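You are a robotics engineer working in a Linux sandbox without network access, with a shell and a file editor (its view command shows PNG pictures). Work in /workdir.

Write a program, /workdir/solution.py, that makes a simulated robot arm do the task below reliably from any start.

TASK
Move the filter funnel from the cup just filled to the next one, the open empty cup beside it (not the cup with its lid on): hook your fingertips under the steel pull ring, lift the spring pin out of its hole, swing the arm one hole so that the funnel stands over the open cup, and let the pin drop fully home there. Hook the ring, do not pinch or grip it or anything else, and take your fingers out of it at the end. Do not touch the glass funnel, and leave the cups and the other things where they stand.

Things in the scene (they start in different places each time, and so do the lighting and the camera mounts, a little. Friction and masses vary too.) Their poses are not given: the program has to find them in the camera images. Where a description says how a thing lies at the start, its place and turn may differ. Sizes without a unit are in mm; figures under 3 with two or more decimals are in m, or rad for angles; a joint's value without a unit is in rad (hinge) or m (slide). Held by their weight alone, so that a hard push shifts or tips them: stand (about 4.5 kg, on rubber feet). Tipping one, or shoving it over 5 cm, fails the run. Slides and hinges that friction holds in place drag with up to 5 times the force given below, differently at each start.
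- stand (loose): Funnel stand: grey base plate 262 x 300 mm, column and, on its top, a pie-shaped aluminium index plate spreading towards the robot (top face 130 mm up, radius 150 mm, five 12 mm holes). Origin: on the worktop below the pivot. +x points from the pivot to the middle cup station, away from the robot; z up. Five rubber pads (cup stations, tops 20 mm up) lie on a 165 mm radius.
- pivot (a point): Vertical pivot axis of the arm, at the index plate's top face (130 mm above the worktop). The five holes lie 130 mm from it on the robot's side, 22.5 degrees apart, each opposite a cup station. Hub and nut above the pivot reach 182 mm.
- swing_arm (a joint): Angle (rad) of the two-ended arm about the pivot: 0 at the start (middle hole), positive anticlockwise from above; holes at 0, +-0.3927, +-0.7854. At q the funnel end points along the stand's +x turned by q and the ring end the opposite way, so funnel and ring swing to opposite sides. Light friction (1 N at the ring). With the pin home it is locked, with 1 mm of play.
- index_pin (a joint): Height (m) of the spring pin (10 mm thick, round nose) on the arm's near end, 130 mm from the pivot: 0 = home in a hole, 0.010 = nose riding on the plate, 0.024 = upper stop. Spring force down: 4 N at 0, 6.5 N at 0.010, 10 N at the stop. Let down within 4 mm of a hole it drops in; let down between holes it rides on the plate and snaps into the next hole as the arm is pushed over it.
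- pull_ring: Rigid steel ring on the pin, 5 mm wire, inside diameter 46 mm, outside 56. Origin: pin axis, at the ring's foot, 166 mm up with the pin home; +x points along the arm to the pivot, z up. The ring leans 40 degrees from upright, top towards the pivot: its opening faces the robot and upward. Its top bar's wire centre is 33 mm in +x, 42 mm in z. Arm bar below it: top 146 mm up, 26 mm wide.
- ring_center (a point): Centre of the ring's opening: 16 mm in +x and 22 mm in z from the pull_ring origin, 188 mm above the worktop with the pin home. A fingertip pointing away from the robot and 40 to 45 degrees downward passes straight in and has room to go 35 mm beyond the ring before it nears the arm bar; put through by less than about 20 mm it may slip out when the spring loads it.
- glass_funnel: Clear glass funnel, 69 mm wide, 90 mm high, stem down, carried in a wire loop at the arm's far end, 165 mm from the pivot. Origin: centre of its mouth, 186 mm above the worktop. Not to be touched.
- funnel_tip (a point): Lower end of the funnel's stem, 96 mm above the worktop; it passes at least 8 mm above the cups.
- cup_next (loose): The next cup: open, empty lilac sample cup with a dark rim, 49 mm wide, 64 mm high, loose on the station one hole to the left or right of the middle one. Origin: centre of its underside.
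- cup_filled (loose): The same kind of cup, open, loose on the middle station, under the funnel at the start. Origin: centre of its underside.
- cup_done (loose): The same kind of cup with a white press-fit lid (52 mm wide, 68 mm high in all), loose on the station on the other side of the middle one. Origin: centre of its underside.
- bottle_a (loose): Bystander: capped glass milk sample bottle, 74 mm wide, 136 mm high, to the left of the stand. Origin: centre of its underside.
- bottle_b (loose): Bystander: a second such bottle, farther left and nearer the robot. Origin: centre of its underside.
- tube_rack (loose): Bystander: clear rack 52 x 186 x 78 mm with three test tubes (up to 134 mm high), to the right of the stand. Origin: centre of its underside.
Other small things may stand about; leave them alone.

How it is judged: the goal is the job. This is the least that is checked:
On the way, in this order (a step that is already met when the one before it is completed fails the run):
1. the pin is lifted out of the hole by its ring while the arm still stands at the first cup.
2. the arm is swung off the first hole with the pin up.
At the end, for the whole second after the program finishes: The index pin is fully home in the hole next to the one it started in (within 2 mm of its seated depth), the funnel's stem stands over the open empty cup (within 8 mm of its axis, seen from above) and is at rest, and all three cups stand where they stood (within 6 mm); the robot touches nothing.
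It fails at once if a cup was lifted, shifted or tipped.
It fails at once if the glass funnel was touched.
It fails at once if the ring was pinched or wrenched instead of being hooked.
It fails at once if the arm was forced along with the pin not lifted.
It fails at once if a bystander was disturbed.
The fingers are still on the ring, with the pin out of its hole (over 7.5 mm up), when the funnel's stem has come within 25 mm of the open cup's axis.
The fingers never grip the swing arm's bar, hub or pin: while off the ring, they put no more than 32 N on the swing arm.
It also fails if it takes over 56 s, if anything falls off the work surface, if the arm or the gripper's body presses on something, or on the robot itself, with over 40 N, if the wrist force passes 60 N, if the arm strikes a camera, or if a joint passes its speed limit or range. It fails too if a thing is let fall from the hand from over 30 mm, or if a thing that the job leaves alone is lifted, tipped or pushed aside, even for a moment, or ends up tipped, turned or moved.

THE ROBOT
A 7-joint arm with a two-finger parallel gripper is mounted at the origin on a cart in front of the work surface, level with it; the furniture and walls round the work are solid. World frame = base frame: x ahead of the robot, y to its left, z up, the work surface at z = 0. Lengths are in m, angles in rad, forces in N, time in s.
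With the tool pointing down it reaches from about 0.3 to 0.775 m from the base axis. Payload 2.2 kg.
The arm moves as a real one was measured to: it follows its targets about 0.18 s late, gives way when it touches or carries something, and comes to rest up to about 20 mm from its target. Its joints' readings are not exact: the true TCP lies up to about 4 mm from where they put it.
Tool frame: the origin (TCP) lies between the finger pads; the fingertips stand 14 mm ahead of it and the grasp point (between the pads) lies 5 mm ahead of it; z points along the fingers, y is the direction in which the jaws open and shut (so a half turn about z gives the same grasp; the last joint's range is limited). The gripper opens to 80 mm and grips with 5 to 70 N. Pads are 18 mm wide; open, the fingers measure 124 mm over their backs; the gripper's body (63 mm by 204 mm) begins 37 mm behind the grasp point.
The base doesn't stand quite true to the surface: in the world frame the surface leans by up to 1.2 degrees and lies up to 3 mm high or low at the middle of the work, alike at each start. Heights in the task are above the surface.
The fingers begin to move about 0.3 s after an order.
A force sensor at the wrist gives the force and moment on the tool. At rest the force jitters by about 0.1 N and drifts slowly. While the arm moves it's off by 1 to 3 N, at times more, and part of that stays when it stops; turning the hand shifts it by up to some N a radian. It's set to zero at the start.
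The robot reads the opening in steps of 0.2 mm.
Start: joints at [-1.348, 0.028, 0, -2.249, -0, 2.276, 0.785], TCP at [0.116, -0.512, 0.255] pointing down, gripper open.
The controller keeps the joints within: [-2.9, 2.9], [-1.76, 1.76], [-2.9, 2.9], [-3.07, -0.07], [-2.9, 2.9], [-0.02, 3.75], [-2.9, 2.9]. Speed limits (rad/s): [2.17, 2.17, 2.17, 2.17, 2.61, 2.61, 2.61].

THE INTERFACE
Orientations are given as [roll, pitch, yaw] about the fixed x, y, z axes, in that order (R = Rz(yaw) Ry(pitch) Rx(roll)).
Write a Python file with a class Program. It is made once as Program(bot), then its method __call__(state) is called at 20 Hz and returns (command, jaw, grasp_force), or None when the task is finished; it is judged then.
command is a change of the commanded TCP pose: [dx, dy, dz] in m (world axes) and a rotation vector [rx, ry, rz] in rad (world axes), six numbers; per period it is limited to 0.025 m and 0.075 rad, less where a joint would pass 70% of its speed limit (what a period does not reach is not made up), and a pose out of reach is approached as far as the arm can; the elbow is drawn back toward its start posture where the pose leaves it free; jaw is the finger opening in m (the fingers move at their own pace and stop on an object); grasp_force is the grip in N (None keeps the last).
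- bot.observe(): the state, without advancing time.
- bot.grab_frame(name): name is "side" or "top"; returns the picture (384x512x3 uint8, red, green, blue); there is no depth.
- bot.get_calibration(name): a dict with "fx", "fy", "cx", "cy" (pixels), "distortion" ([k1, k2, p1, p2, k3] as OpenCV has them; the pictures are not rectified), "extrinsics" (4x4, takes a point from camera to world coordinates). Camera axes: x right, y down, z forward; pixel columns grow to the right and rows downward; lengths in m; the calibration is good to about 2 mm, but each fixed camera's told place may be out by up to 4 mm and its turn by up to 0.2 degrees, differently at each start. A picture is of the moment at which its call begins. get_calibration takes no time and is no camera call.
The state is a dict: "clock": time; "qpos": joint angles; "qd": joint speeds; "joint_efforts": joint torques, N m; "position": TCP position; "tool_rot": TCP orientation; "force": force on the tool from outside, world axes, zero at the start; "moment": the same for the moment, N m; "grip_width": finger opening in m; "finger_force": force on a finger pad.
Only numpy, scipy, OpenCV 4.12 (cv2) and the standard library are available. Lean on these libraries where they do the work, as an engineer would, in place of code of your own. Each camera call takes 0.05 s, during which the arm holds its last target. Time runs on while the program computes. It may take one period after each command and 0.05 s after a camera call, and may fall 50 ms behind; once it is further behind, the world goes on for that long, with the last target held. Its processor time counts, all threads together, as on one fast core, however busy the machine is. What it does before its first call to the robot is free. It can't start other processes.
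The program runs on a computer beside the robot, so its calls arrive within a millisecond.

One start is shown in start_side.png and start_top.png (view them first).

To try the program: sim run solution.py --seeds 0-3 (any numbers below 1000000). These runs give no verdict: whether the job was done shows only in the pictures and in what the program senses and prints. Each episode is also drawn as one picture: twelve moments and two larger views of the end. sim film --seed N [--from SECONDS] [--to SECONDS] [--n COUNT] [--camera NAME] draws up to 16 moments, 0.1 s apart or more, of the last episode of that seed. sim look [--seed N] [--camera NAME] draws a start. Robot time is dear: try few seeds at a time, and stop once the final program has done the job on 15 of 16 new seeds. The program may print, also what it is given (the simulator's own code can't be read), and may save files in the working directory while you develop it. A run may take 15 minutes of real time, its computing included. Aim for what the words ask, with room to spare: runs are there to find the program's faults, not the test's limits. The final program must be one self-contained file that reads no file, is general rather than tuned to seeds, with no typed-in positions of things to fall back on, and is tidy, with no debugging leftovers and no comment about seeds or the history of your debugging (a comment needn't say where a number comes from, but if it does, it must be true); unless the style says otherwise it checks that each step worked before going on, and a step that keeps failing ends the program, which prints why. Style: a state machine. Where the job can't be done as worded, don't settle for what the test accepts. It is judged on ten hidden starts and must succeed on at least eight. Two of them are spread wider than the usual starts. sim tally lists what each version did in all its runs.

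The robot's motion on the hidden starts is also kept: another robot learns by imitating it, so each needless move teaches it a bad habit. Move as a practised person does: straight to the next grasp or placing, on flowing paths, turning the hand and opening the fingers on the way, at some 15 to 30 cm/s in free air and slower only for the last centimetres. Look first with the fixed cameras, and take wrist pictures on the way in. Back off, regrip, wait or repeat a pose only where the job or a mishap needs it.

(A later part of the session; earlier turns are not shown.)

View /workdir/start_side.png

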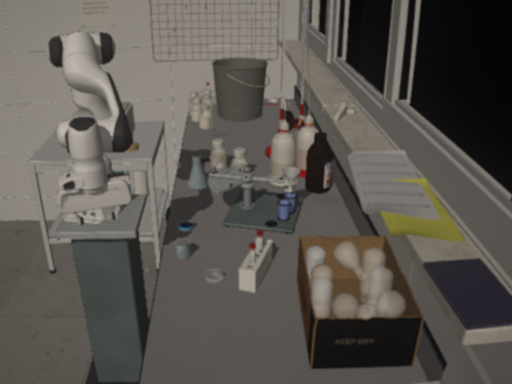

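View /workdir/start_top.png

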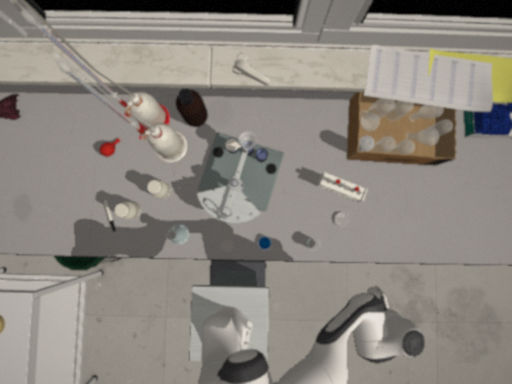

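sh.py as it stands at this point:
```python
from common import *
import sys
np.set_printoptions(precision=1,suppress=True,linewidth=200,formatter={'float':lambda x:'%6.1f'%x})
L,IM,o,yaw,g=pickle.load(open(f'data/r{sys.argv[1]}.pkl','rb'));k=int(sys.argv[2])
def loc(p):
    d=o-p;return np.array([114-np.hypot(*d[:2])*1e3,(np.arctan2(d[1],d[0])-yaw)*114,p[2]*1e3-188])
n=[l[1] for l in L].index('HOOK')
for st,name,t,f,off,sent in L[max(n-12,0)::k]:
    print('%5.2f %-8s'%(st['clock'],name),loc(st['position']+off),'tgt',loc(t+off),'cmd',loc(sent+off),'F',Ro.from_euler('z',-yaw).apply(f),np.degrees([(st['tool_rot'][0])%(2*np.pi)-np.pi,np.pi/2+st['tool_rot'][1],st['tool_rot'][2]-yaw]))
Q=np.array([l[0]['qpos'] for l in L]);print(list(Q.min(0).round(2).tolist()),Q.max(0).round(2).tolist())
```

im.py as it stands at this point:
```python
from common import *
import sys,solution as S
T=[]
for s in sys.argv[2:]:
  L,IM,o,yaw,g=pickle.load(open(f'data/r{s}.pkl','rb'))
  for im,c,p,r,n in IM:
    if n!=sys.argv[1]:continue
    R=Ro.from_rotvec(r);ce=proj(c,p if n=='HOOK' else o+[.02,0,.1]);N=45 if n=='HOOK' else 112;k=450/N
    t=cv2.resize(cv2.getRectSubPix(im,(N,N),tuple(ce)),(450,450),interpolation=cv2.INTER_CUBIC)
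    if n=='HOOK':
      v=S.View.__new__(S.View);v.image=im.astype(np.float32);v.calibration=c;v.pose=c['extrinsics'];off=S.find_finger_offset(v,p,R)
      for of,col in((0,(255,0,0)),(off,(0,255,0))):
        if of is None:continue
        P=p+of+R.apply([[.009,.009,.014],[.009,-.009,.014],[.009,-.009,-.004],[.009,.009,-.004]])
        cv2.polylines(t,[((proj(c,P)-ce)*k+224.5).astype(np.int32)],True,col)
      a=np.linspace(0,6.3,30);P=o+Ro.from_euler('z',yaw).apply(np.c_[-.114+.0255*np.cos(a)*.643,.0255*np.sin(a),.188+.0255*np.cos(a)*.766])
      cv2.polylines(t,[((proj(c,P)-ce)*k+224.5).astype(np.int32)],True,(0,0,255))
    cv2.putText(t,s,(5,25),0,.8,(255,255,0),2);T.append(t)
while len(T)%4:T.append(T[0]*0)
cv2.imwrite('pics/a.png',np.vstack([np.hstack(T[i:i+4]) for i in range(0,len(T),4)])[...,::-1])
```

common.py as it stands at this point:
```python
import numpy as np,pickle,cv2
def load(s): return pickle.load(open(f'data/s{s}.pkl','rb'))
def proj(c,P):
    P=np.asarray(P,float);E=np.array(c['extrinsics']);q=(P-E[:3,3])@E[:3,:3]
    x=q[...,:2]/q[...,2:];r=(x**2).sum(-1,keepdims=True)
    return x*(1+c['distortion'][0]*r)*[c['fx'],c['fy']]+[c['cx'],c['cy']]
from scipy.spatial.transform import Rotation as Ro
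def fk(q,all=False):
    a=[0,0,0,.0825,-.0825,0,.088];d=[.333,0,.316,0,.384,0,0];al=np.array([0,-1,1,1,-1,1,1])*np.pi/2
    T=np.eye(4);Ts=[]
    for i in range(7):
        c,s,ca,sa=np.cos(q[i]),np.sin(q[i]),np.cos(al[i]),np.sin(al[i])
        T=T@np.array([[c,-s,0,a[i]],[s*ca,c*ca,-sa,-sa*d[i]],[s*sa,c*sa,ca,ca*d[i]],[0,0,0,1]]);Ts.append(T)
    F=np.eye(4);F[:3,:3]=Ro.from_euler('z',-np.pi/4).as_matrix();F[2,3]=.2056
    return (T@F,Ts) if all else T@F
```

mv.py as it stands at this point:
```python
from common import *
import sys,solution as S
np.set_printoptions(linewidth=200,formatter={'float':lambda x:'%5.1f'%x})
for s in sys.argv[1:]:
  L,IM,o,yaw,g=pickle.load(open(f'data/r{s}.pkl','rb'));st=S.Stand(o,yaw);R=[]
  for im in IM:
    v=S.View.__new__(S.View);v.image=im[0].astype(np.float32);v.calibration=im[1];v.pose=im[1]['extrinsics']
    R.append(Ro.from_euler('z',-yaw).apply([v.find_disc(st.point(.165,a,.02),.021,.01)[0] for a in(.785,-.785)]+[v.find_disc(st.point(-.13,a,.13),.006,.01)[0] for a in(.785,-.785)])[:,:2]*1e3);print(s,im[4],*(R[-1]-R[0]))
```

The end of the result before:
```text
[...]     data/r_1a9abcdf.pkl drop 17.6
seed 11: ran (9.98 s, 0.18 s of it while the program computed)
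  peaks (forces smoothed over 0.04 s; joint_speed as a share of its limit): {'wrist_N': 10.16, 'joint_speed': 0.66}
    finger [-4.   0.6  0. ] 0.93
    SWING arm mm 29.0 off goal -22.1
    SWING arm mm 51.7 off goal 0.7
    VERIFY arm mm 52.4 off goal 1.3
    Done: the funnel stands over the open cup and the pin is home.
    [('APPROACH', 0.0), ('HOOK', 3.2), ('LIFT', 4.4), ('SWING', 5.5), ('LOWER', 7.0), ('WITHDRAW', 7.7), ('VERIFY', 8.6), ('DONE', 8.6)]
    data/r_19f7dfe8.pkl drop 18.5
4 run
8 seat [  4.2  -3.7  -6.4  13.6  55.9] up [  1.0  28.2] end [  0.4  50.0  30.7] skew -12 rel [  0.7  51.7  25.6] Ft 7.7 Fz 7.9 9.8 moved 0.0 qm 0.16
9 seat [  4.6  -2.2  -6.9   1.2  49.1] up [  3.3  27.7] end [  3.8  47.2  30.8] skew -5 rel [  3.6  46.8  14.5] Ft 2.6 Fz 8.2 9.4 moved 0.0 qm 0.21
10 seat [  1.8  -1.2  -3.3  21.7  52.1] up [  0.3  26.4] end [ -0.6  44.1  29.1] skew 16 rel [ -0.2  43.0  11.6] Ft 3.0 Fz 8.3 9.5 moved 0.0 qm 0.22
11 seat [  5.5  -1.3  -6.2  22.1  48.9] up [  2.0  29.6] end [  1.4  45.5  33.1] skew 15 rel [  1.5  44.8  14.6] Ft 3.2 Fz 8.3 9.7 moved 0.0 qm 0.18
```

```bash
cd /workdir; python3 sh.py 8 1 | sed -n '33,120p' | awk 'NR%2==0 || (NR>48 && NR<72)'; python3 im.py HOOK 3 4 5 6 8 9 10
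```

View /workdir/pics/a.png

```text
 4.27 HOOK     [   3.5    3.7   -5.5] tgt [   4.8    1.2   -7.1] cmd [  13.5    2.0   -7.2] F [  -0.1    0.0   -0.8] [   1.6   55.9  -14.6]
 4.37 LIFT     [   4.6    3.3   -6.9] tgt [   5.1    3.8   -1.9] cmd [  13.2    5.3    4.3] F [  -0.2    0.2   -0.2] [   1.7   56.0  -14.6]
 4.47 LIFT     [   5.4    2.6   -6.8] tgt [   6.0    3.8    2.6] cmd [  14.7    5.1    9.1] F [  -0.2    0.1   -0.8] [   1.7   55.9  -14.5]
 4.57 LIFT     [   6.5    3.2   -5.7] tgt [   6.2    3.8    7.1] cmd [  13.4    6.4   15.8] F [  -1.9    0.8   -2.1] [   1.6   55.7  -14.6]
 4.67 LIFT     [   6.6    3.1   -5.0] tgt [   6.2    3.8   11.6] cmd [  11.5    6.8   24.4] F [  -2.1    0.9   -3.1] [   1.6   55.7  -14.4]
 4.77 LIFT     [   6.3    3.9   -2.9] tgt [   6.2    3.8   16.1] cmd [  10.0    6.9   33.3] F [  -1.8    1.5   -4.5] [   1.5   55.9  -14.3]
 4.87 LIFT     [   5.5    4.2    1.8] tgt [   6.2    3.8   19.8] cmd [   9.9    8.2   40.2] F [  -0.8    2.8   -5.8] [   1.5   56.1  -14.3]
 4.97 LIFT     [   5.2    3.5    8.7] tgt [   6.2    3.8   21.7] cmd [   9.8    8.0   42.2] F [  -1.5    2.3   -5.7] [   1.6   56.3  -14.3]
 5.07 LIFT     [   5.4    3.2   16.1] tgt [   6.2    3.8   22.9] cmd [  10.5    6.9   43.7] F [  -3.1    1.1   -7.0] [   1.9   56.3  -14.3]
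 5.17 LIFT     [   5.4    3.0   20.4] tgt [   6.2    3.8   24.1] cmd [  10.9    7.7   45.1] F [  -2.6    1.3   -7.8] [   2.0   56.4  -14.3]
 5.27 SWING    [   5.2    3.1   21.8] tgt [   5.2    2.9   24.8] cmd [  10.4    6.0   46.5] F [  -2.2    1.6   -8.2] [   2.1   56.5  -14.3]
 5.37 SWING    [   5.1    3.1   21.9] tgt [   5.2    1.5   24.8] cmd [  11.3    3.0   47.0] F [  -2.1    1.4   -8.5] [   2.1   56.5  -14.3]
 5.47 SWING    [   5.2    2.8   22.2] tgt [   5.3   -1.2   24.8] cmd [  12.1   -0.1   46.7] F [  -2.4    0.7   -8.5] [   2.1   56.5  -14.3]
 5.57 SWING    [   5.3    2.4   22.5] tgt [   5.4   -4.9   24.8] cmd [  12.9   -4.6   45.4] F [  -2.6    0.3   -8.3] [   2.1   56.5  -14.3]
 5.67 SWING    [   5.4    1.3   22.5] tgt [   5.5   -9.3   24.9] cmd [  14.3  -12.6   43.8] F [  -3.5   -1.2   -8.3] [   2.5   56.5  -15.0]
 5.77 SWING    [   5.1    0.3   22.1] tgt [   5.6  -14.2   25.1] cmd [  14.5  -24.0   44.4] F [  -4.9   -3.8   -8.0] [   3.1   56.6  -16.3]
 5.87 SWING    [   4.6   -0.1   22.1] tgt [   5.8  -19.3   25.3] cmd [  15.2  -36.6   45.7] F [  -4.4   -5.7   -8.1] [   4.0   56.4  -18.3]
 5.97 SWING    [   4.6   -4.5   22.9] tgt [   5.9  -24.5   25.5] cmd [  17.1  -47.8   46.7] F [  -4.3   -7.2   -8.1] [   5.2   56.0  -20.6]
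 6.07 SWING    [   4.3  -13.0   24.2] tgt [   6.0  -29.4   25.5] cmd [  20.0  -54.2   47.7] F [  -3.2   -7.2   -8.7] [   6.7   55.5  -23.1]
 6.17 SWING    [   4.1  -21.9   26.3] tgt [   6.1  -33.9   25.5] cmd [  20.4  -56.8   47.0] F [  -3.6   -6.3   -8.9] [   8.2   55.1  -25.6]
 6.32 SWING    [   3.9  -30.5   28.5] tgt [   6.3  -39.6   25.5] cmd [  21.3  -59.8   46.0] F [  -4.2   -5.3   -9.4] [  10.3   54.9  -29.0]
 6.42 SWING    [   3.9  -32.8   28.5] tgt [   6.4  -43.9   25.5] cmd [  20.9  -66.5   45.2] F [  -4.8   -5.6   -9.3] [  11.3   54.8  -30.9]
 6.52 SWING    [   4.2  -35.0   27.8] tgt [   6.4  -45.7   25.5] cmd [  20.1  -71.1   44.6] F [  -6.1   -5.4   -8.8] [  12.5   54.8  -32.9]
 6.62 SWING    [   4.4  -38.2   26.4] tgt [   6.4  -45.9   25.5] cmd [  19.3  -73.0   45.0] F [  -7.1   -4.8   -8.8] [  13.4   54.9  -34.3]
 6.67 SWING    [   4.5  -40.5   25.6] tgt [   6.4  -45.9   25.5] cmd [  19.3  -73.3   45.2] F [  -6.9   -4.9   -8.7] [  13.8   54.9  -34.9]
 6.72 SWING    [   4.5  -42.8   25.1] tgt [   6.4  -45.9   25.5] cmd [  19.4  -73.6   45.5] F [  -6.8   -5.4   -8.6] [  14.2   54.8  -35.2]
 6.77 SWING    [   4.6  -44.7   24.7] tgt [   6.4  -45.9   25.5] cmd [  19.5  -72.9   45.8] F [  -6.9   -5.2   -8.6] [  14.4   54.8  -35.5]
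 6.82 LOWER    [   4.6  -46.3   24.4] tgt [   6.4  -44.8   23.2] cmd [  19.3  -69.4   43.3] F [  -7.4   -4.8   -8.5] [  14.6   54.9  -35.6]
 6.92 LOWER    [   4.4  -49.0   24.3] tgt [   6.4  -43.7   21.0] cmd [  19.5  -64.5   40.9] F [  -7.4   -4.2   -8.5] [  14.8   55.0  -35.6]
 6.97 LOWER    [   4.3  -49.6   24.3] tgt [   6.4  -42.7   18.7] cmd [  19.2  -60.7   38.6] F [  -7.3   -3.7   -8.5] [  14.9   55.0  -35.6]
 7.02 LOWER    [   4.2  -49.7   24.2] tgt [   6.4  -41.8   16.5] cmd [  18.7  -57.4   36.2] F [  -7.5   -3.2   -8.4] [  14.9   55.0  -35.6]
 7.07 LOWER    [   4.3  -49.3   23.8] tgt [   6.4  -41.1   14.2] cmd [  18.4  -53.6   33.5] F [  -7.2   -2.1   -8.3] [  14.9   55.0  -35.7]
 7.12 LOWER    [   4.2  -49.0   23.0] tgt [   6.4  -40.6   12.0] cmd [  18.3  -49.6   30.4] F [  -6.5   -0.7   -8.1] [  14.8   55.1  -35.7]
 7.17 LOWER    [   4.0  -48.7   22.0] tgt [   6.4  -40.3    9.7] cmd [  18.6  -46.2   26.6] F [  -5.3    0.1   -7.4] [  14.8   55.3  -35.7]
 7.22 LOWER    [   4.1  -48.3   21.2] tgt [   6.4  -40.1    7.5] cmd [  18.5  -43.4   22.2] F [  -4.9    1.0   -6.4] [  14.8   55.3  -35.7]
 7.27 LOWER    [   4.3  -48.2   20.7] tgt [   6.4  -40.1    5.2] cmd [  17.7  -40.9   17.3] F [  -5.4    2.0   -5.2] [  14.7   55.2  -35.6]
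 7.32 LOWER    [   4.7  -48.1   20.1] tgt [   6.4  -40.2    3.0] cmd [  16.2  -38.7   11.9] F [  -6.5    3.2   -3.7] [  14.5   55.1  -35.4]
 7.37 WITHDRAW [   4.9  -48.0   19.3] tgt [   1.5  -41.2    4.6] cmd [   5.1  -39.7   13.7] F [  -7.8    4.1   -1.9] [  14.4   54.9  -35.2]
 7.42 WITHDRAW [   5.0  -47.5   18.1] tgt [  -2.4  -42.0    6.1] cmd [   0.9  -40.6   13.5] F [  -8.6    4.7   -0.1] [  14.2   54.7  -35.0]
 7.47 WITHDRAW [   4.3  -46.5   15.7] tgt [  -5.6  -42.4    7.5] cmd [  -1.6  -40.8   14.0] F [  -6.3    4.4   -1.4] [  14.0   54.7  -34.9]
 7.52 WITHDRAW [   2.8  -45.0   12.2] tgt [  -8.1  -42.7    9.1] cmd [  -2.9  -41.2   15.4] F [  -2.1    2.7   -3.7] [  13.7   54.9  -34.9]
 7.57 WITHDRAW [   2.0  -43.3   10.7] tgt [ -10.1  -42.7   10.9] cmd [  -4.9  -41.9   16.7] F [  -0.6    1.7   -2.3] [  13.6   54.7  -35.1]
 7.62 WITHDRAW [   1.4  -42.9   10.7] tgt [ -11.9  -42.6   12.7] cmd [  -7.9  -42.1   17.8] F [  -0.4    1.5   -1.0] [  13.5   54.4  -35.1]
 7.67 WITHDRAW [   0.7  -43.3   10.8] tgt [ -13.6  -42.5   14.5] cmd [ -11.6  -41.9   19.8] F [  -0.6    0.8   -1.1] [  13.5   54.3  -35.1]
 7.72 WITHDRAW [  -0.0  -43.5   10.7] tgt [ -15.1  -42.4   16.3] cmd [ -15.0  -41.8   21.9] F [  -1.2    0.2   -0.8] [  13.4   54.2  -35.1]
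 7.77 WITHDRAW [  -1.0  -43.5   10.4] tgt [ -16.6  -42.2   18.0] cmd [ -18.2  -41.7   24.5] F [  -1.1    0.1   -0.8] [  13.4   54.1  -35.1]
 7.82 WITHDRAW [  -2.4  -43.5   10.3] tgt [ -18.0  -42.1   19.7] cmd [ -20.8  -41.5   27.1] F [  -0.8   -0.1   -0.8] [  13.3   54.1  -35.0]
 7.87 WITHDRAW [  -4.3  -43.4   10.8] tgt [ -19.2  -41.9   21.2] cmd [ -23.0  -41.3   29.5] F [  -0.7   -0.2   -0.9] [  13.2   54.1  -35.0]
 7.97 WITHDRAW [  -9.0  -42.9   13.8] tgt [ -21.2  -41.7   23.7] cmd [ -25.9  -41.0   32.9] F [  -1.0   -0.7   -1.3] [  13.1   53.8  -35.1]
 8.07 WITHDRAW [ -13.9  -42.6   19.2] tgt [ -22.3  -41.5   25.2] cmd [ -27.2  -40.7   33.5] F [  -1.4   -0.2   -1.0] [  13.3   53.2  -35.5]
 8.17 VERIFY   [ -18.1  -42.4   24.4] tgt [ -22.5  -41.5   25.4] cmd [ -27.1  -40.5   32.0] F [  -1.9   -0.3   -0.7] [  13.5   52.9  -35.7]
 8.37 HOOK     [ -25.9  -41.3   29.0] tgt [ -21.0  -42.5   23.5] cmd [ -13.0  -42.9   23.4] F [   0.1   -0.1   -0.1] [  13.4   52.5  -35.6]
 8.47 HOOK     [ -25.9  -40.5   28.6] tgt [ -17.2  -43.1   20.3] cmd [  -8.6  -43.0   20.0] F [   0.1    0.3   -0.3] [  13.4   52.6  -35.7]
 8.57 HOOK     [ -23.6  -39.1   27.0] tgt [ -13.4  -43.6   16.2] cmd [  -4.7  -45.3   15.6] F [  -0.4   -0.2    0.3] [  13.5   52.8  -36.1]
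 8.67 HOOK     [ -19.7  -38.6   23.8] tgt [  -9.8  -44.1   12.0] cmd [  -0.9  -47.7   11.0] F [   0.3   -0.1    0.2] [  13.6   53.3  -36.5]
 8.77 HOOK     [ -15.5  -39.6   19.5] tgt [  -6.3  -44.6    7.7] cmd [   2.4  -49.2    6.7] F [   0.1    0.1   -0.3] [  13.8   53.8  -36.7]
```

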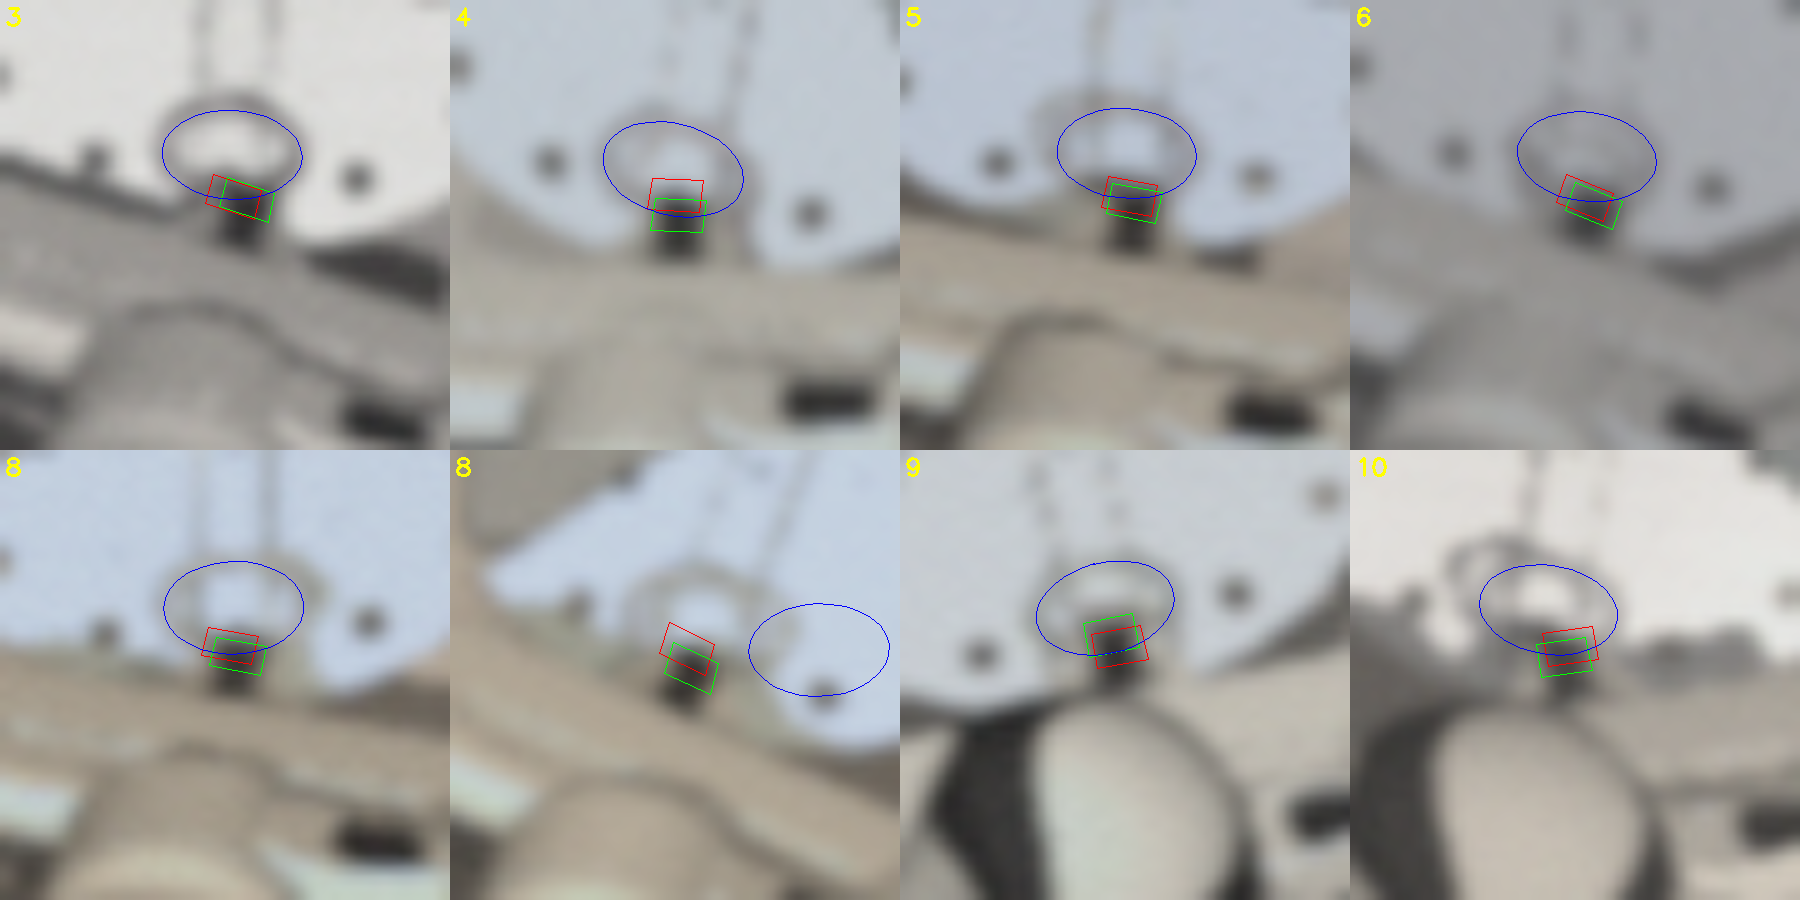

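```bash
cd /workdir; cat > oc.py <<'E'
from common import *
T=[]
for s in(1,9,10,11):
    L,IM,o,yaw,g=pickle.load(open(f'data/r{s}.pkl','rb'));im,c,p,r,n=IM[1];q=[l for l in L if l[1]=='HOOK'][0][0]['qpos'];_,Ts=fk(q,True)
    ce=proj(c,p)+[0,25];t=cv2.resize(cv2.getRectSubPix(im,(112,112),tuple(ce)),(448,448),interpolation=cv2.INTER_CUBIC);cam=c['extrinsics'][:3,3];u=(cam-p)/np.linalg.norm(cam-p)
    for k,col in((0,(0,0,255)),(.08,(255,0,0)),(-.08,(0,255,0))):
        P=Ts[5][:3,3]+k*Ts[5][:3,2];cv2.circle(t,tuple(((proj(c,P)-ce)*4+224).astype(int).tolist()),int(4*348*.055/np.linalg.norm(P-cam)),col);print(s,k,np.linalg.norm(np.cross(P-p,u)).round(3))
    T.append(t)
cv2.imwrite('pics/a.png',np.hstack(T)[...,::-1])
E
python3 oc.py; sed -n '/^def kinematics/,$p' solution.py
```

View /workdir/pics/a.png

```text
1 0 0.136
1 0.08 0.198
1 -0.08 0.08
9 0 0.128
9 0.08 0.193
9 -0.08 0.064
10 0 0.13
10 0.08 0.195
10 -0.08 0.066
11 0 0.129
11 0.08 0.195
11 -0.08 0.064
def kinematics(joints):
    """TCP pose (4x4) and Jacobian."""
    pose, frames = np.eye(4), []
    for angle, a, d, twist in zip(joints - JOINT_ZERO, LINK_A, LINK_D, LINK_TWIST):
        c, s, ct, st = np.cos(angle), np.sin(angle), np.cos(twist), np.sin(twist)
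        pose = pose @ np.array([[c, -s, 0, a], [s * ct, c * ct, -st, -st * d],
                                [s * st, c * st, ct, ct * d], [0, 0, 0, 1]])
        frames.append(pose)
    axes, origins = np.array(frames)[:, :3, 2], np.array(frames)[:, :3, 3]
    return pose, np.hstack([np.cross(axes, pose[:3, 3] - origins), axes]).T


def joint_step(jacobian, motion):
    """The least joint motion for a small TCP motion, damped near singularities."""
    return jacobian.T @ np.linalg.solve(jacobian @ jacobian.T + 1e-4 * np.eye(6), motion)


def easy_turn(jacobian, shift, wish):
    """The hand's turn during a small shift: as near to `wish` as modest joint motion allows.

    Near the ring the wrist is almost singular: holding the hand's heading exactly would spin it.
    """
    linear, angular = jacobian[:3], jacobian[3:]
    mobility = np.linalg.inv(np.eye(7) + TURN_WEIGHT * angular.T @ angular)
    joints = TURN_WEIGHT * mobility @ angular.T @ wish
    joints += mobility @ linear.T @ np.linalg.solve(linear @ mobility @ linear.T, shift - linear @ joints)
    return angular @ joints


def hook_position(stand, angle, axis, depth):
    """TCP position that puts the fingertips, pointing along `axis`, `depth` beyond the ring."""
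    return stand.ring(angle) + (depth - TIP_AHEAD) * axis


def approach_path(start, start_rotation, stand, rotation):
    """One sweep that comes down in front of the ring: positions and rotations per period."""
    axis = rotation.apply(UP)
    end = hook_position(stand, 0.0, axis, -STANDOFF)
    above = end + 0.07 * UP - 0.01 * axis
    midway = (start + above) / 2
    midway[:2] *= np.hypot(*start[:2]) / np.hypot(*midway[:2])      # bow away from the robot's base
    midway[2] = above[2]
    curve = BPoly(np.array([start, midway, above, end])[:, None], [0, 1])
    knots = np.linspace(0, 1, 200)
    length = np.r_[0, np.cumsum(np.linalg.norm(np.diff(curve(knots), axis=0), axis=1))]
    speed = np.sqrt(np.minimum(1.4 * length, 0.5 * (length[-1] - length))).clip(0.02, TRAVEL_SPEED)
    time = np.r_[0, np.cumsum(2 * np.diff(length) / (speed[1:] + speed[:-1]))]
    ticks = np.arange(DT, time[-1] + DT, DT)
    turn = Slerp([0, 1], Rotation.concatenate([start_rotation, rotation]))
    return curve(np.interp(ticks, time, knots)), turn(smoothstep(ticks / (0.92 * time[-1])))


def rehearse(servo, stand, goal, rotation):
    """Go through the job in thought; return a cost for skewed fingers and hard-pressed joints."""
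    stride = 3
    track = [servo.joints]

    def advance(position, matrix=None, swing=0.0):
        pose, jacobian = kinematics(track[-1])
        shift = position - pose[:3, 3]
        if matrix is None:
            turn = easy_turn(jacobian, shift, swing * UP)
        else:
            turn = cv2.Rodrigues(matrix @ pose[:3, :3].T)[0].ravel()
        pull = ELBOW_PULL * stride * (track[0] - track[-1])
        track.append(track[-1] + pull + joint_step(jacobian, np.r_[shift, turn] - jacobian @ pull))

    positions, rotations = approach_path(servo.position, servo.rotation, stand, rotation)
    for pose in zip(positions[::stride], rotations.as_matrix()[::stride]):
        advance(*pose)
    speed = (abs(np.diff(track, axis=0)) / (stride * DT) / JOINT_SPEED).max()
    axis = rotation.apply(UP)
    for depth in (-STANDOFF, 0.0, HOOK_DEPTH):
        advance(hook_position(stand, 0.0, axis, depth))
    for angle in np.linspace(0.0, goal, 6):
        advance(hook_position(stand, angle, axis, HOOK_DEPTH) + PIN_LIFT * UP, swing=goal / 5 if angle else 0.0)
    last_axis = kinematics(track[-1])[0][:3, 2]
    for depth in (HOOK_DEPTH, 0.0, -STANDOFF):
        advance(hook_position(stand, goal, last_axis, depth))
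    margin = min((np.array(track) - JOINT_MIN).min(), (JOINT_MAX - np.array(track)).min())
    first_skew = np.linalg.norm(axis - stand.ring_normal(0.0))
    last_skew = np.linalg.norm(last_axis - stand.ring_normal(goal))
    elbow_twist = abs(track[-1][2])
    return (np.hypot(0.7 * first_skew, last_skew) + 0.06 * elbow_twist
            + 5 * max(0.10 - margin, 0) + max(speed - 0.6, 0))


def choose_hand_rotation(servo, stand, goal):
    """The hand's rotation for entering the ring: as square to it as the joints allow.

    The ring is near the base, where a hand that points outwards folds the elbow and the
    wrist almost to their limits; pointing it more steeply or a little aside unfolds them.
    """
    options = [Rotation.from_euler("xyz", [np.pi, dip - np.pi / 2, stand.yaw + ahead * goal])
               for dip in np.radians([43, 46, 49, 52, 55, 59]) for ahead in (0.1, 0.35, 0.6, 0.85)]
    return min(options, key=lambda rotation: rehearse(servo, stand, goal, rotation))


# ---------------------------------------------------------------- motion

class Servo:
    """Turns TCP targets into commands, making up for the arm's sag and joint friction."""

    GAIN, INTEGRAL_GAIN, MAX_BIAS = 0.5, 2.5, 0.030
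    BRACING = 0.6           # share of the ring's load that the command leans against
    FORCE_GAIN = 0.001      # a force error counts as this much position error, m/N

    def __init__(self, state):
        self.tare = np.zeros(3)
        self.forces = deque([np.array(state["force"])], maxlen=4)
        self.sense(state)
        self.sent, self.sent_rotation = self.position, self.rotation
        self.targets = deque([self.position] * 6, maxlen=6)
        self.bias = np.zeros(3)
        self.directions = np.zeros(7)       # the way each joint was last asked to turn, -1 to 1

    def sense(self, state):
        self.joints = np.array(state["qpos"])
        self.position = np.array(state["position"])
        self.rotation = Rotation.from_euler("xyz", state["tool_rot"])
        self.forces.append(np.array(state["force"]))

    def zero_force(self):
        self.tare = np.mean(self.forces, 0)

    @property
    def force(self):
        return (self.forces[-1] + self.forces[-2]) / 2 - self.tare

    @property
    def load(self):
        """Downward force on the fingers."""
        return -self.force[2]

    @property
    def axis(self):
        return self.rotation.apply(UP)

    @property
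    def target(self):
        return self.targets[-1]

    def lead(self, jacobian, motion, load):
        """How far the command must lead the TCP to overcome joint friction and a load."""
        self.directions = np.clip(self.directions + joint_step(jacobian, motion) / 0.003, -1, 1)
        stiffness = JOINT_STIFFNESS + jacobian.T @ TOOL_STIFFNESS @ jacobian
        torque = JOINT_FRICTION * self.directions - load @ jacobian[:3]
        return jacobian[:3] @ np.linalg.solve(stiffness, torque)

    def command(self, target, rotation=None, swing=0.0, inward=None):
        """The action for one period, with the fingers shut.

        Without a `rotation` the hand turns by `swing` about the vertical, as far as suits the arm.
        With `inward`, while the fingers are in the ring, the push in that direction is kept snug.
        """
        jacobian = kinematics(self.joints)[1]
        planned = np.zeros(6)
        if rotation is not None:
            planned = np.r_[target - self.target, (rotation * self.sent_rotation.inv()).as_rotvec()]
            self.sent_rotation = rotation

        def motion(shift):
            return np.r_[shift, planned[3:] + easy_turn(jacobian, shift - planned[:3], swing * UP)]

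        due = np.mean(list(self.targets)[:3], 0)        # the arm follows its targets late
        error, load = due - self.position, np.zeros(3)
        if inward is not None:
            bounds = self.FORCE_GAIN * (self.force @ inward + np.array(SNUG_FORCE))
            error = across(error, inward) + inward * np.clip(error @ inward, *bounds)
            load = self.BRACING * across(self.force, inward).clip(-STOP_FORCE, STOP_FORCE)
        self.bias = np.clip(self.bias + self.INTEGRAL_GAIN * DT * error, -self.MAX_BIAS, self.MAX_BIAS)
        lead = self.lead(jacobian, motion(target - self.target + 0.05 * error), load)
        self.targets.append(target)
        step = target + lead + self.bias + self.GAIN * error - self.sent
        step *= 0.024 / max(np.linalg.norm(step), 0.024)
        self.sent = self.sent + step
        return motion(step), 0.0, 20.0


# ---------------------------------------------------------------- the job

class State(Enum):
    LOCATE = auto()
    APPROACH = auto()
    HOOK = auto()
    LIFT = auto()
    SWING = auto()
    LOWER = auto()
    WITHDRAW = auto()
    VERIFY = auto()
    DONE = auto()


class Program:
    """State machine. Each state yields one action per period and returns the next state."""

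    def __init__(self, bot):
        self.bot = bot
        self.servo = Servo(bot.observe())
        self.stand = None
        self.goal = None                    # arm angle of the open cup
        self.angle = 0.0                    # arm angle at which the ring was last seen
        self.angle_zero = 0.0               # the camera's reading of the arm in the first hole
        self.finger_offset = np.zeros(3)    # fingers by the camera, less fingers by the joints
        self.seat = None                    # TCP position with the fingers in the resting ring
        self.pin_drop = 0.0                 # how far the pin followed the fingers down
        self.mishaps = {}
        self.actions = self.run()

    def __call__(self, state):
        self.servo.sense(state)
        return next(self.actions, None)

    def run(self):
        handlers = {State.LOCATE: self.locate, State.APPROACH: self.approach, State.HOOK: self.hook,
                    State.LIFT: self.lift, State.SWING: self.swing, State.LOWER: self.lower,
                    State.WITHDRAW: self.withdraw, State.VERIFY: self.verify}
        self.state = State.LOCATE
        try:
            while self.state is not State.DONE:
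                self.state = yield from handlers[self.state]()
            print("Done: the funnel stands over the open cup and the pin is home.")
        except Failure as failure:
            print(f"Stopped in {self.state.name}: {failure}.")

    # helpers

    def mishap(self, what):
        """Note a failed check; the same one failing again and again ends the job."""
        self.mishaps[what] = self.mishaps.get(what, 0) + 1
        if self.mishaps[what] >= MAX_TRIES:
            raise Failure(f"{what}, {MAX_TRIES} times")
        print(f"{self.state.name}: {what}; trying again.")

    def aim(self, depth, axis):
        """TCP target that puts the fingertips `depth` beyond the centre of the resting ring."""
        return hook_position(self.stand, self.angle, axis, depth) + self.pin_rest() * UP - self.finger_offset

    def pin_rest(self):
        """Height at which the pin rests: in a hole, or on the plate between the holes."""
        off_hole = abs(self.angle - round(self.angle / HOLE_STEP) * HOLE_STEP) * HOLE_CIRCLE
        return 0.0 if off_hole < IN_HOLE else PIN_DEPTH

    def inward(self, angle):
        """Direction from the ring to the pivot."""
        return polar(1.0, self.stand.yaw + angle)

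    def measure_angle(self):
        for _ in range(MAX_TRIES):
            angle = find_arm_angle(View(self.bot), self.stand)
            if angle is not None:
                self.angle = angle - self.angle_zero
                return self.angle
        raise Failure("the swing arm cannot be seen")

    def pin_off_hole(self):
        """Distance of the pin from the axis of the goal hole, by the camera."""
        return abs(self.measure_angle() - self.goal) * HOLE_CIRCLE

    def glide(self, end, duration):
        start = self.servo.target
        for share in ease(duration):
            yield self.servo.command(start + share * (end - start))

    def settle(self, tolerance, timeout=0.8):
        """Hold the target until the hand has caught up with it."""
        for _ in range(round(timeout / DT)):
            if np.linalg.norm(self.servo.target - self.servo.position) < tolerance:
                return
            yield self.servo.command(self.servo.target)

    def give_way(self, threshold, normal):
        """This period's sidestep, across `normal`, from a force above `threshold`."""
        force = across(self.servo.force, normal)
        size = np.linalg.norm(force)
        return force / max(size, threshold) * np.clip(size - threshold, 0, 6) * YIELD_RATE * DT

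    def carry_ring(self):
        """Carry the ring round the pivot to the goal, turning with it; False if that broke off."""
        servo = self.servo
        first, turn = self.angle, self.goal - self.angle
        radius = (self.stand.origin - servo.position - self.finger_offset) @ self.inward(first)
        centre = servo.position + radius * self.inward(first)
        centre[2] = servo.target[2]
        slack, slack_known = 0.0, abs(turn) < HOLE_STEP / 2
        shares = np.r_[ease(0.3 + abs(turn) / HOLE_STEP), np.ones(16)]
        for share, step in zip(shares, np.diff(shares, prepend=0.0)):
            to_centre = centre - servo.position
            hand_angle = np.arctan2(to_centre[1], to_centre[0]) - self.stand.yaw
            if share > 0.8 and not slack_known:     # the arm trails the hand by an angle that friction sets
                slack, slack_known = np.clip(hand_angle - self.measure_angle(), -0.05, 0.05), True
            angle = first + share * turn + slack * smoothstep((share - 0.8) / 0.2)
            inward = self.inward(angle)
            if abs(servo.force @ np.cross(UP, inward)) > BLOCKED_FORCE or servo.load < TOUCH_FORCE:
                yield from self.glide(servo.position, 0.1)
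                yield from self.settle(0.002)
                return False
            if share > 0.99 and (angle - hand_angle) * np.sign(turn) * radius < 0.001:
                break
            # The spring's force tells the pin's height: keep it between the plate and the stop.
            centre[2] += 0.004 * DT * (np.clip(servo.load, *CARRY_FORCE) - servo.load)
            yield servo.command(centre - radius * inward, swing=step * turn, inward=inward)
        return True

    # states

    def locate(self):
        view = View(self.bot)
        self.stand = find_stand(view)
        self.goal = find_open_cup(view, self.stand) if self.stand else None
        self.angle_zero = find_arm_angle(view, self.stand) if self.stand else None
        if self.angle_zero is None or abs(self.angle_zero) > 0.05:
            self.mishap("no stand with its arm in the middle hole was found")
        elif self.goal is None:
            self.mishap("the open cup could not be told from the lidded one")
        else:
            return State.APPROACH
        yield self.servo.command(self.servo.target)
        return State.LOCATE

    def approach(self):
        servo = self.servo
        rotation = choose_hand_rotation(servo, self.stand, self.goal)
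        for pose in zip(*approach_path(servo.target, servo.sent_rotation, self.stand, rotation)):
            if np.linalg.norm(servo.force) > OVERLOAD_FORCE:
                raise Failure("the hand met something on its way to the ring")
            yield servo.command(*pose)
        yield from self.settle(0.006, 2.0)
        if np.linalg.norm(servo.target - servo.position) > 0.012:
            raise Failure("the hand cannot reach the front of the ring")
        return State.HOOK

    def hook(self):
        """Aim by the camera, then slide the shut fingers into the ring until they sit in it."""
        servo = self.servo
        offset = find_finger_offset(View(self.bot), servo.position, servo.rotation)
        if offset is None:
            print("HOOK: the fingertips are not clear in the picture; going in by feel.")
        else:
            self.finger_offset = offset
        axis = servo.axis
        start_error = servo.target - self.aim(-STANDOFF, axis)
        reach = -STANDOFF
        for _ in range(round(2.5 / DT)):
            depth = (servo.position - self.aim(0.0, axis)) @ axis
            if depth < -0.006:
                servo.zero_force()
            if depth > HOOK_DEPTH - 0.002 or (depth > MIN_HOOK_DEPTH and -servo.force @ axis > TOUCH_FORCE):
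                return State.LIFT
            if np.linalg.norm(servo.force) > BLOCKED_FORCE:
                break
            self.finger_offset = self.finger_offset - self.give_way(1.5, axis)
            reach += DT * np.interp(reach, [-STANDOFF, -0.012, 0.011, HOOK_DEPTH], [0.03, 0.055, 0.055, 0.0])
            start_error = 0.6 * start_error
            yield servo.command(self.aim(reach, axis) + start_error)
        yield from self.glide(self.aim(-STANDOFF, axis), 0.8)
        yield from self.settle(0.003)
        self.mishap("the fingers did not come to sit in the ring")
        return State.HOOK

    def lift(self):
        """Rise until both the way gone and the spring's force say that the pin is clear."""
        servo = self.servo
        self.seat = servo.position
        inward = self.inward(self.angle)
        rise, full_rise = 0.0, FREE_RISE + PIN_LIFT - self.pin_rest()
        while rise < full_rise + 0.016 and np.linalg.norm(servo.force) < OVERLOAD_FORCE:
            to_go = full_rise - (servo.position[2] - self.seat[2])
            if (to_go < 0.006 and servo.load > CARRY_FORCE[0] - 0.3) or (to_go < 0.012 and servo.load > STOP_FORCE):
                return State.SWING
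            if to_go < 0 and servo.load < TOUCH_FORCE:
                break
            rise += DT * np.interp(full_rise - rise, [0.0, 0.006], [0.012, 0.045])
            yield servo.command(self.seat + rise * UP + min(0.2 * rise, 0.002) * inward, inward=inward)
        print("LIFT: the pin did not come up with the fingers.")
        return State.LOWER

    def swing(self):
        """Swing the arm until the camera sees the pin over the next hole."""
        for _ in range(MAX_TRIES):
            carried = yield from self.carry_ring()
            if self.pin_off_hole() < OVER_HOLE:
                break
            if not carried:
                print("SWING: the arm is held back or the ring has left the fingers.")
                break
        return State.LOWER

    def lower(self):
        """Let the pin down, following it sideways into the hole, and note how far it came."""
        servo = self.servo
        inward = self.inward(self.angle)
        sideways = np.cross(UP, inward)
        top = servo.position[2]
        while servo.load > TOUCH_FORCE and servo.target[2] > self.seat[2] - PIN_DEPTH:
            speed = np.interp(servo.target[2] - self.seat[2], [0.002, 0.010], [0.015, 0.045])
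            sidestep = YIELD_RATE * (servo.force @ sideways) * sideways
            yield servo.command(servo.target + DT * (sidestep - speed * UP), inward=inward)
        self.pin_drop = top - servo.position[2]
        return State.WITHDRAW

    def withdraw(self):
        """Draw the fingers out through the middle of the ring."""
        servo = self.servo
        axis = servo.axis
        start_depth = (servo.position - self.aim(0.0, axis)) @ axis
        start_error, sidestep = servo.target - self.aim(start_depth, axis), np.zeros(3)
        for share in ease(0.8):
            start_error = 0.7 * start_error
            sidestep = sidestep + self.give_way(TOUCH_FORCE, axis)
            depth = start_depth - share * (start_depth + STANDOFF)
            yield servo.command(self.aim(depth, axis) + start_error + sidestep)
        yield from self.settle(0.005)
        if (servo.position - self.aim(0.0, axis)) @ axis > -STANDOFF / 2:
            self.mishap("the fingers did not come out of the ring")
            return State.WITHDRAW
        return State.VERIFY

    def verify(self):
        """Home: the arm stands at the hole and the pin sank farther than the plate would let it."""
        yield self.servo.command(self.servo.target)
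        if self.pin_off_hole() > IN_HOLE or self.pin_drop < PIN_DEPTH:
            self.mishap("the pin is not home in the next hole")
            return State.HOOK
        return State.DONE
```

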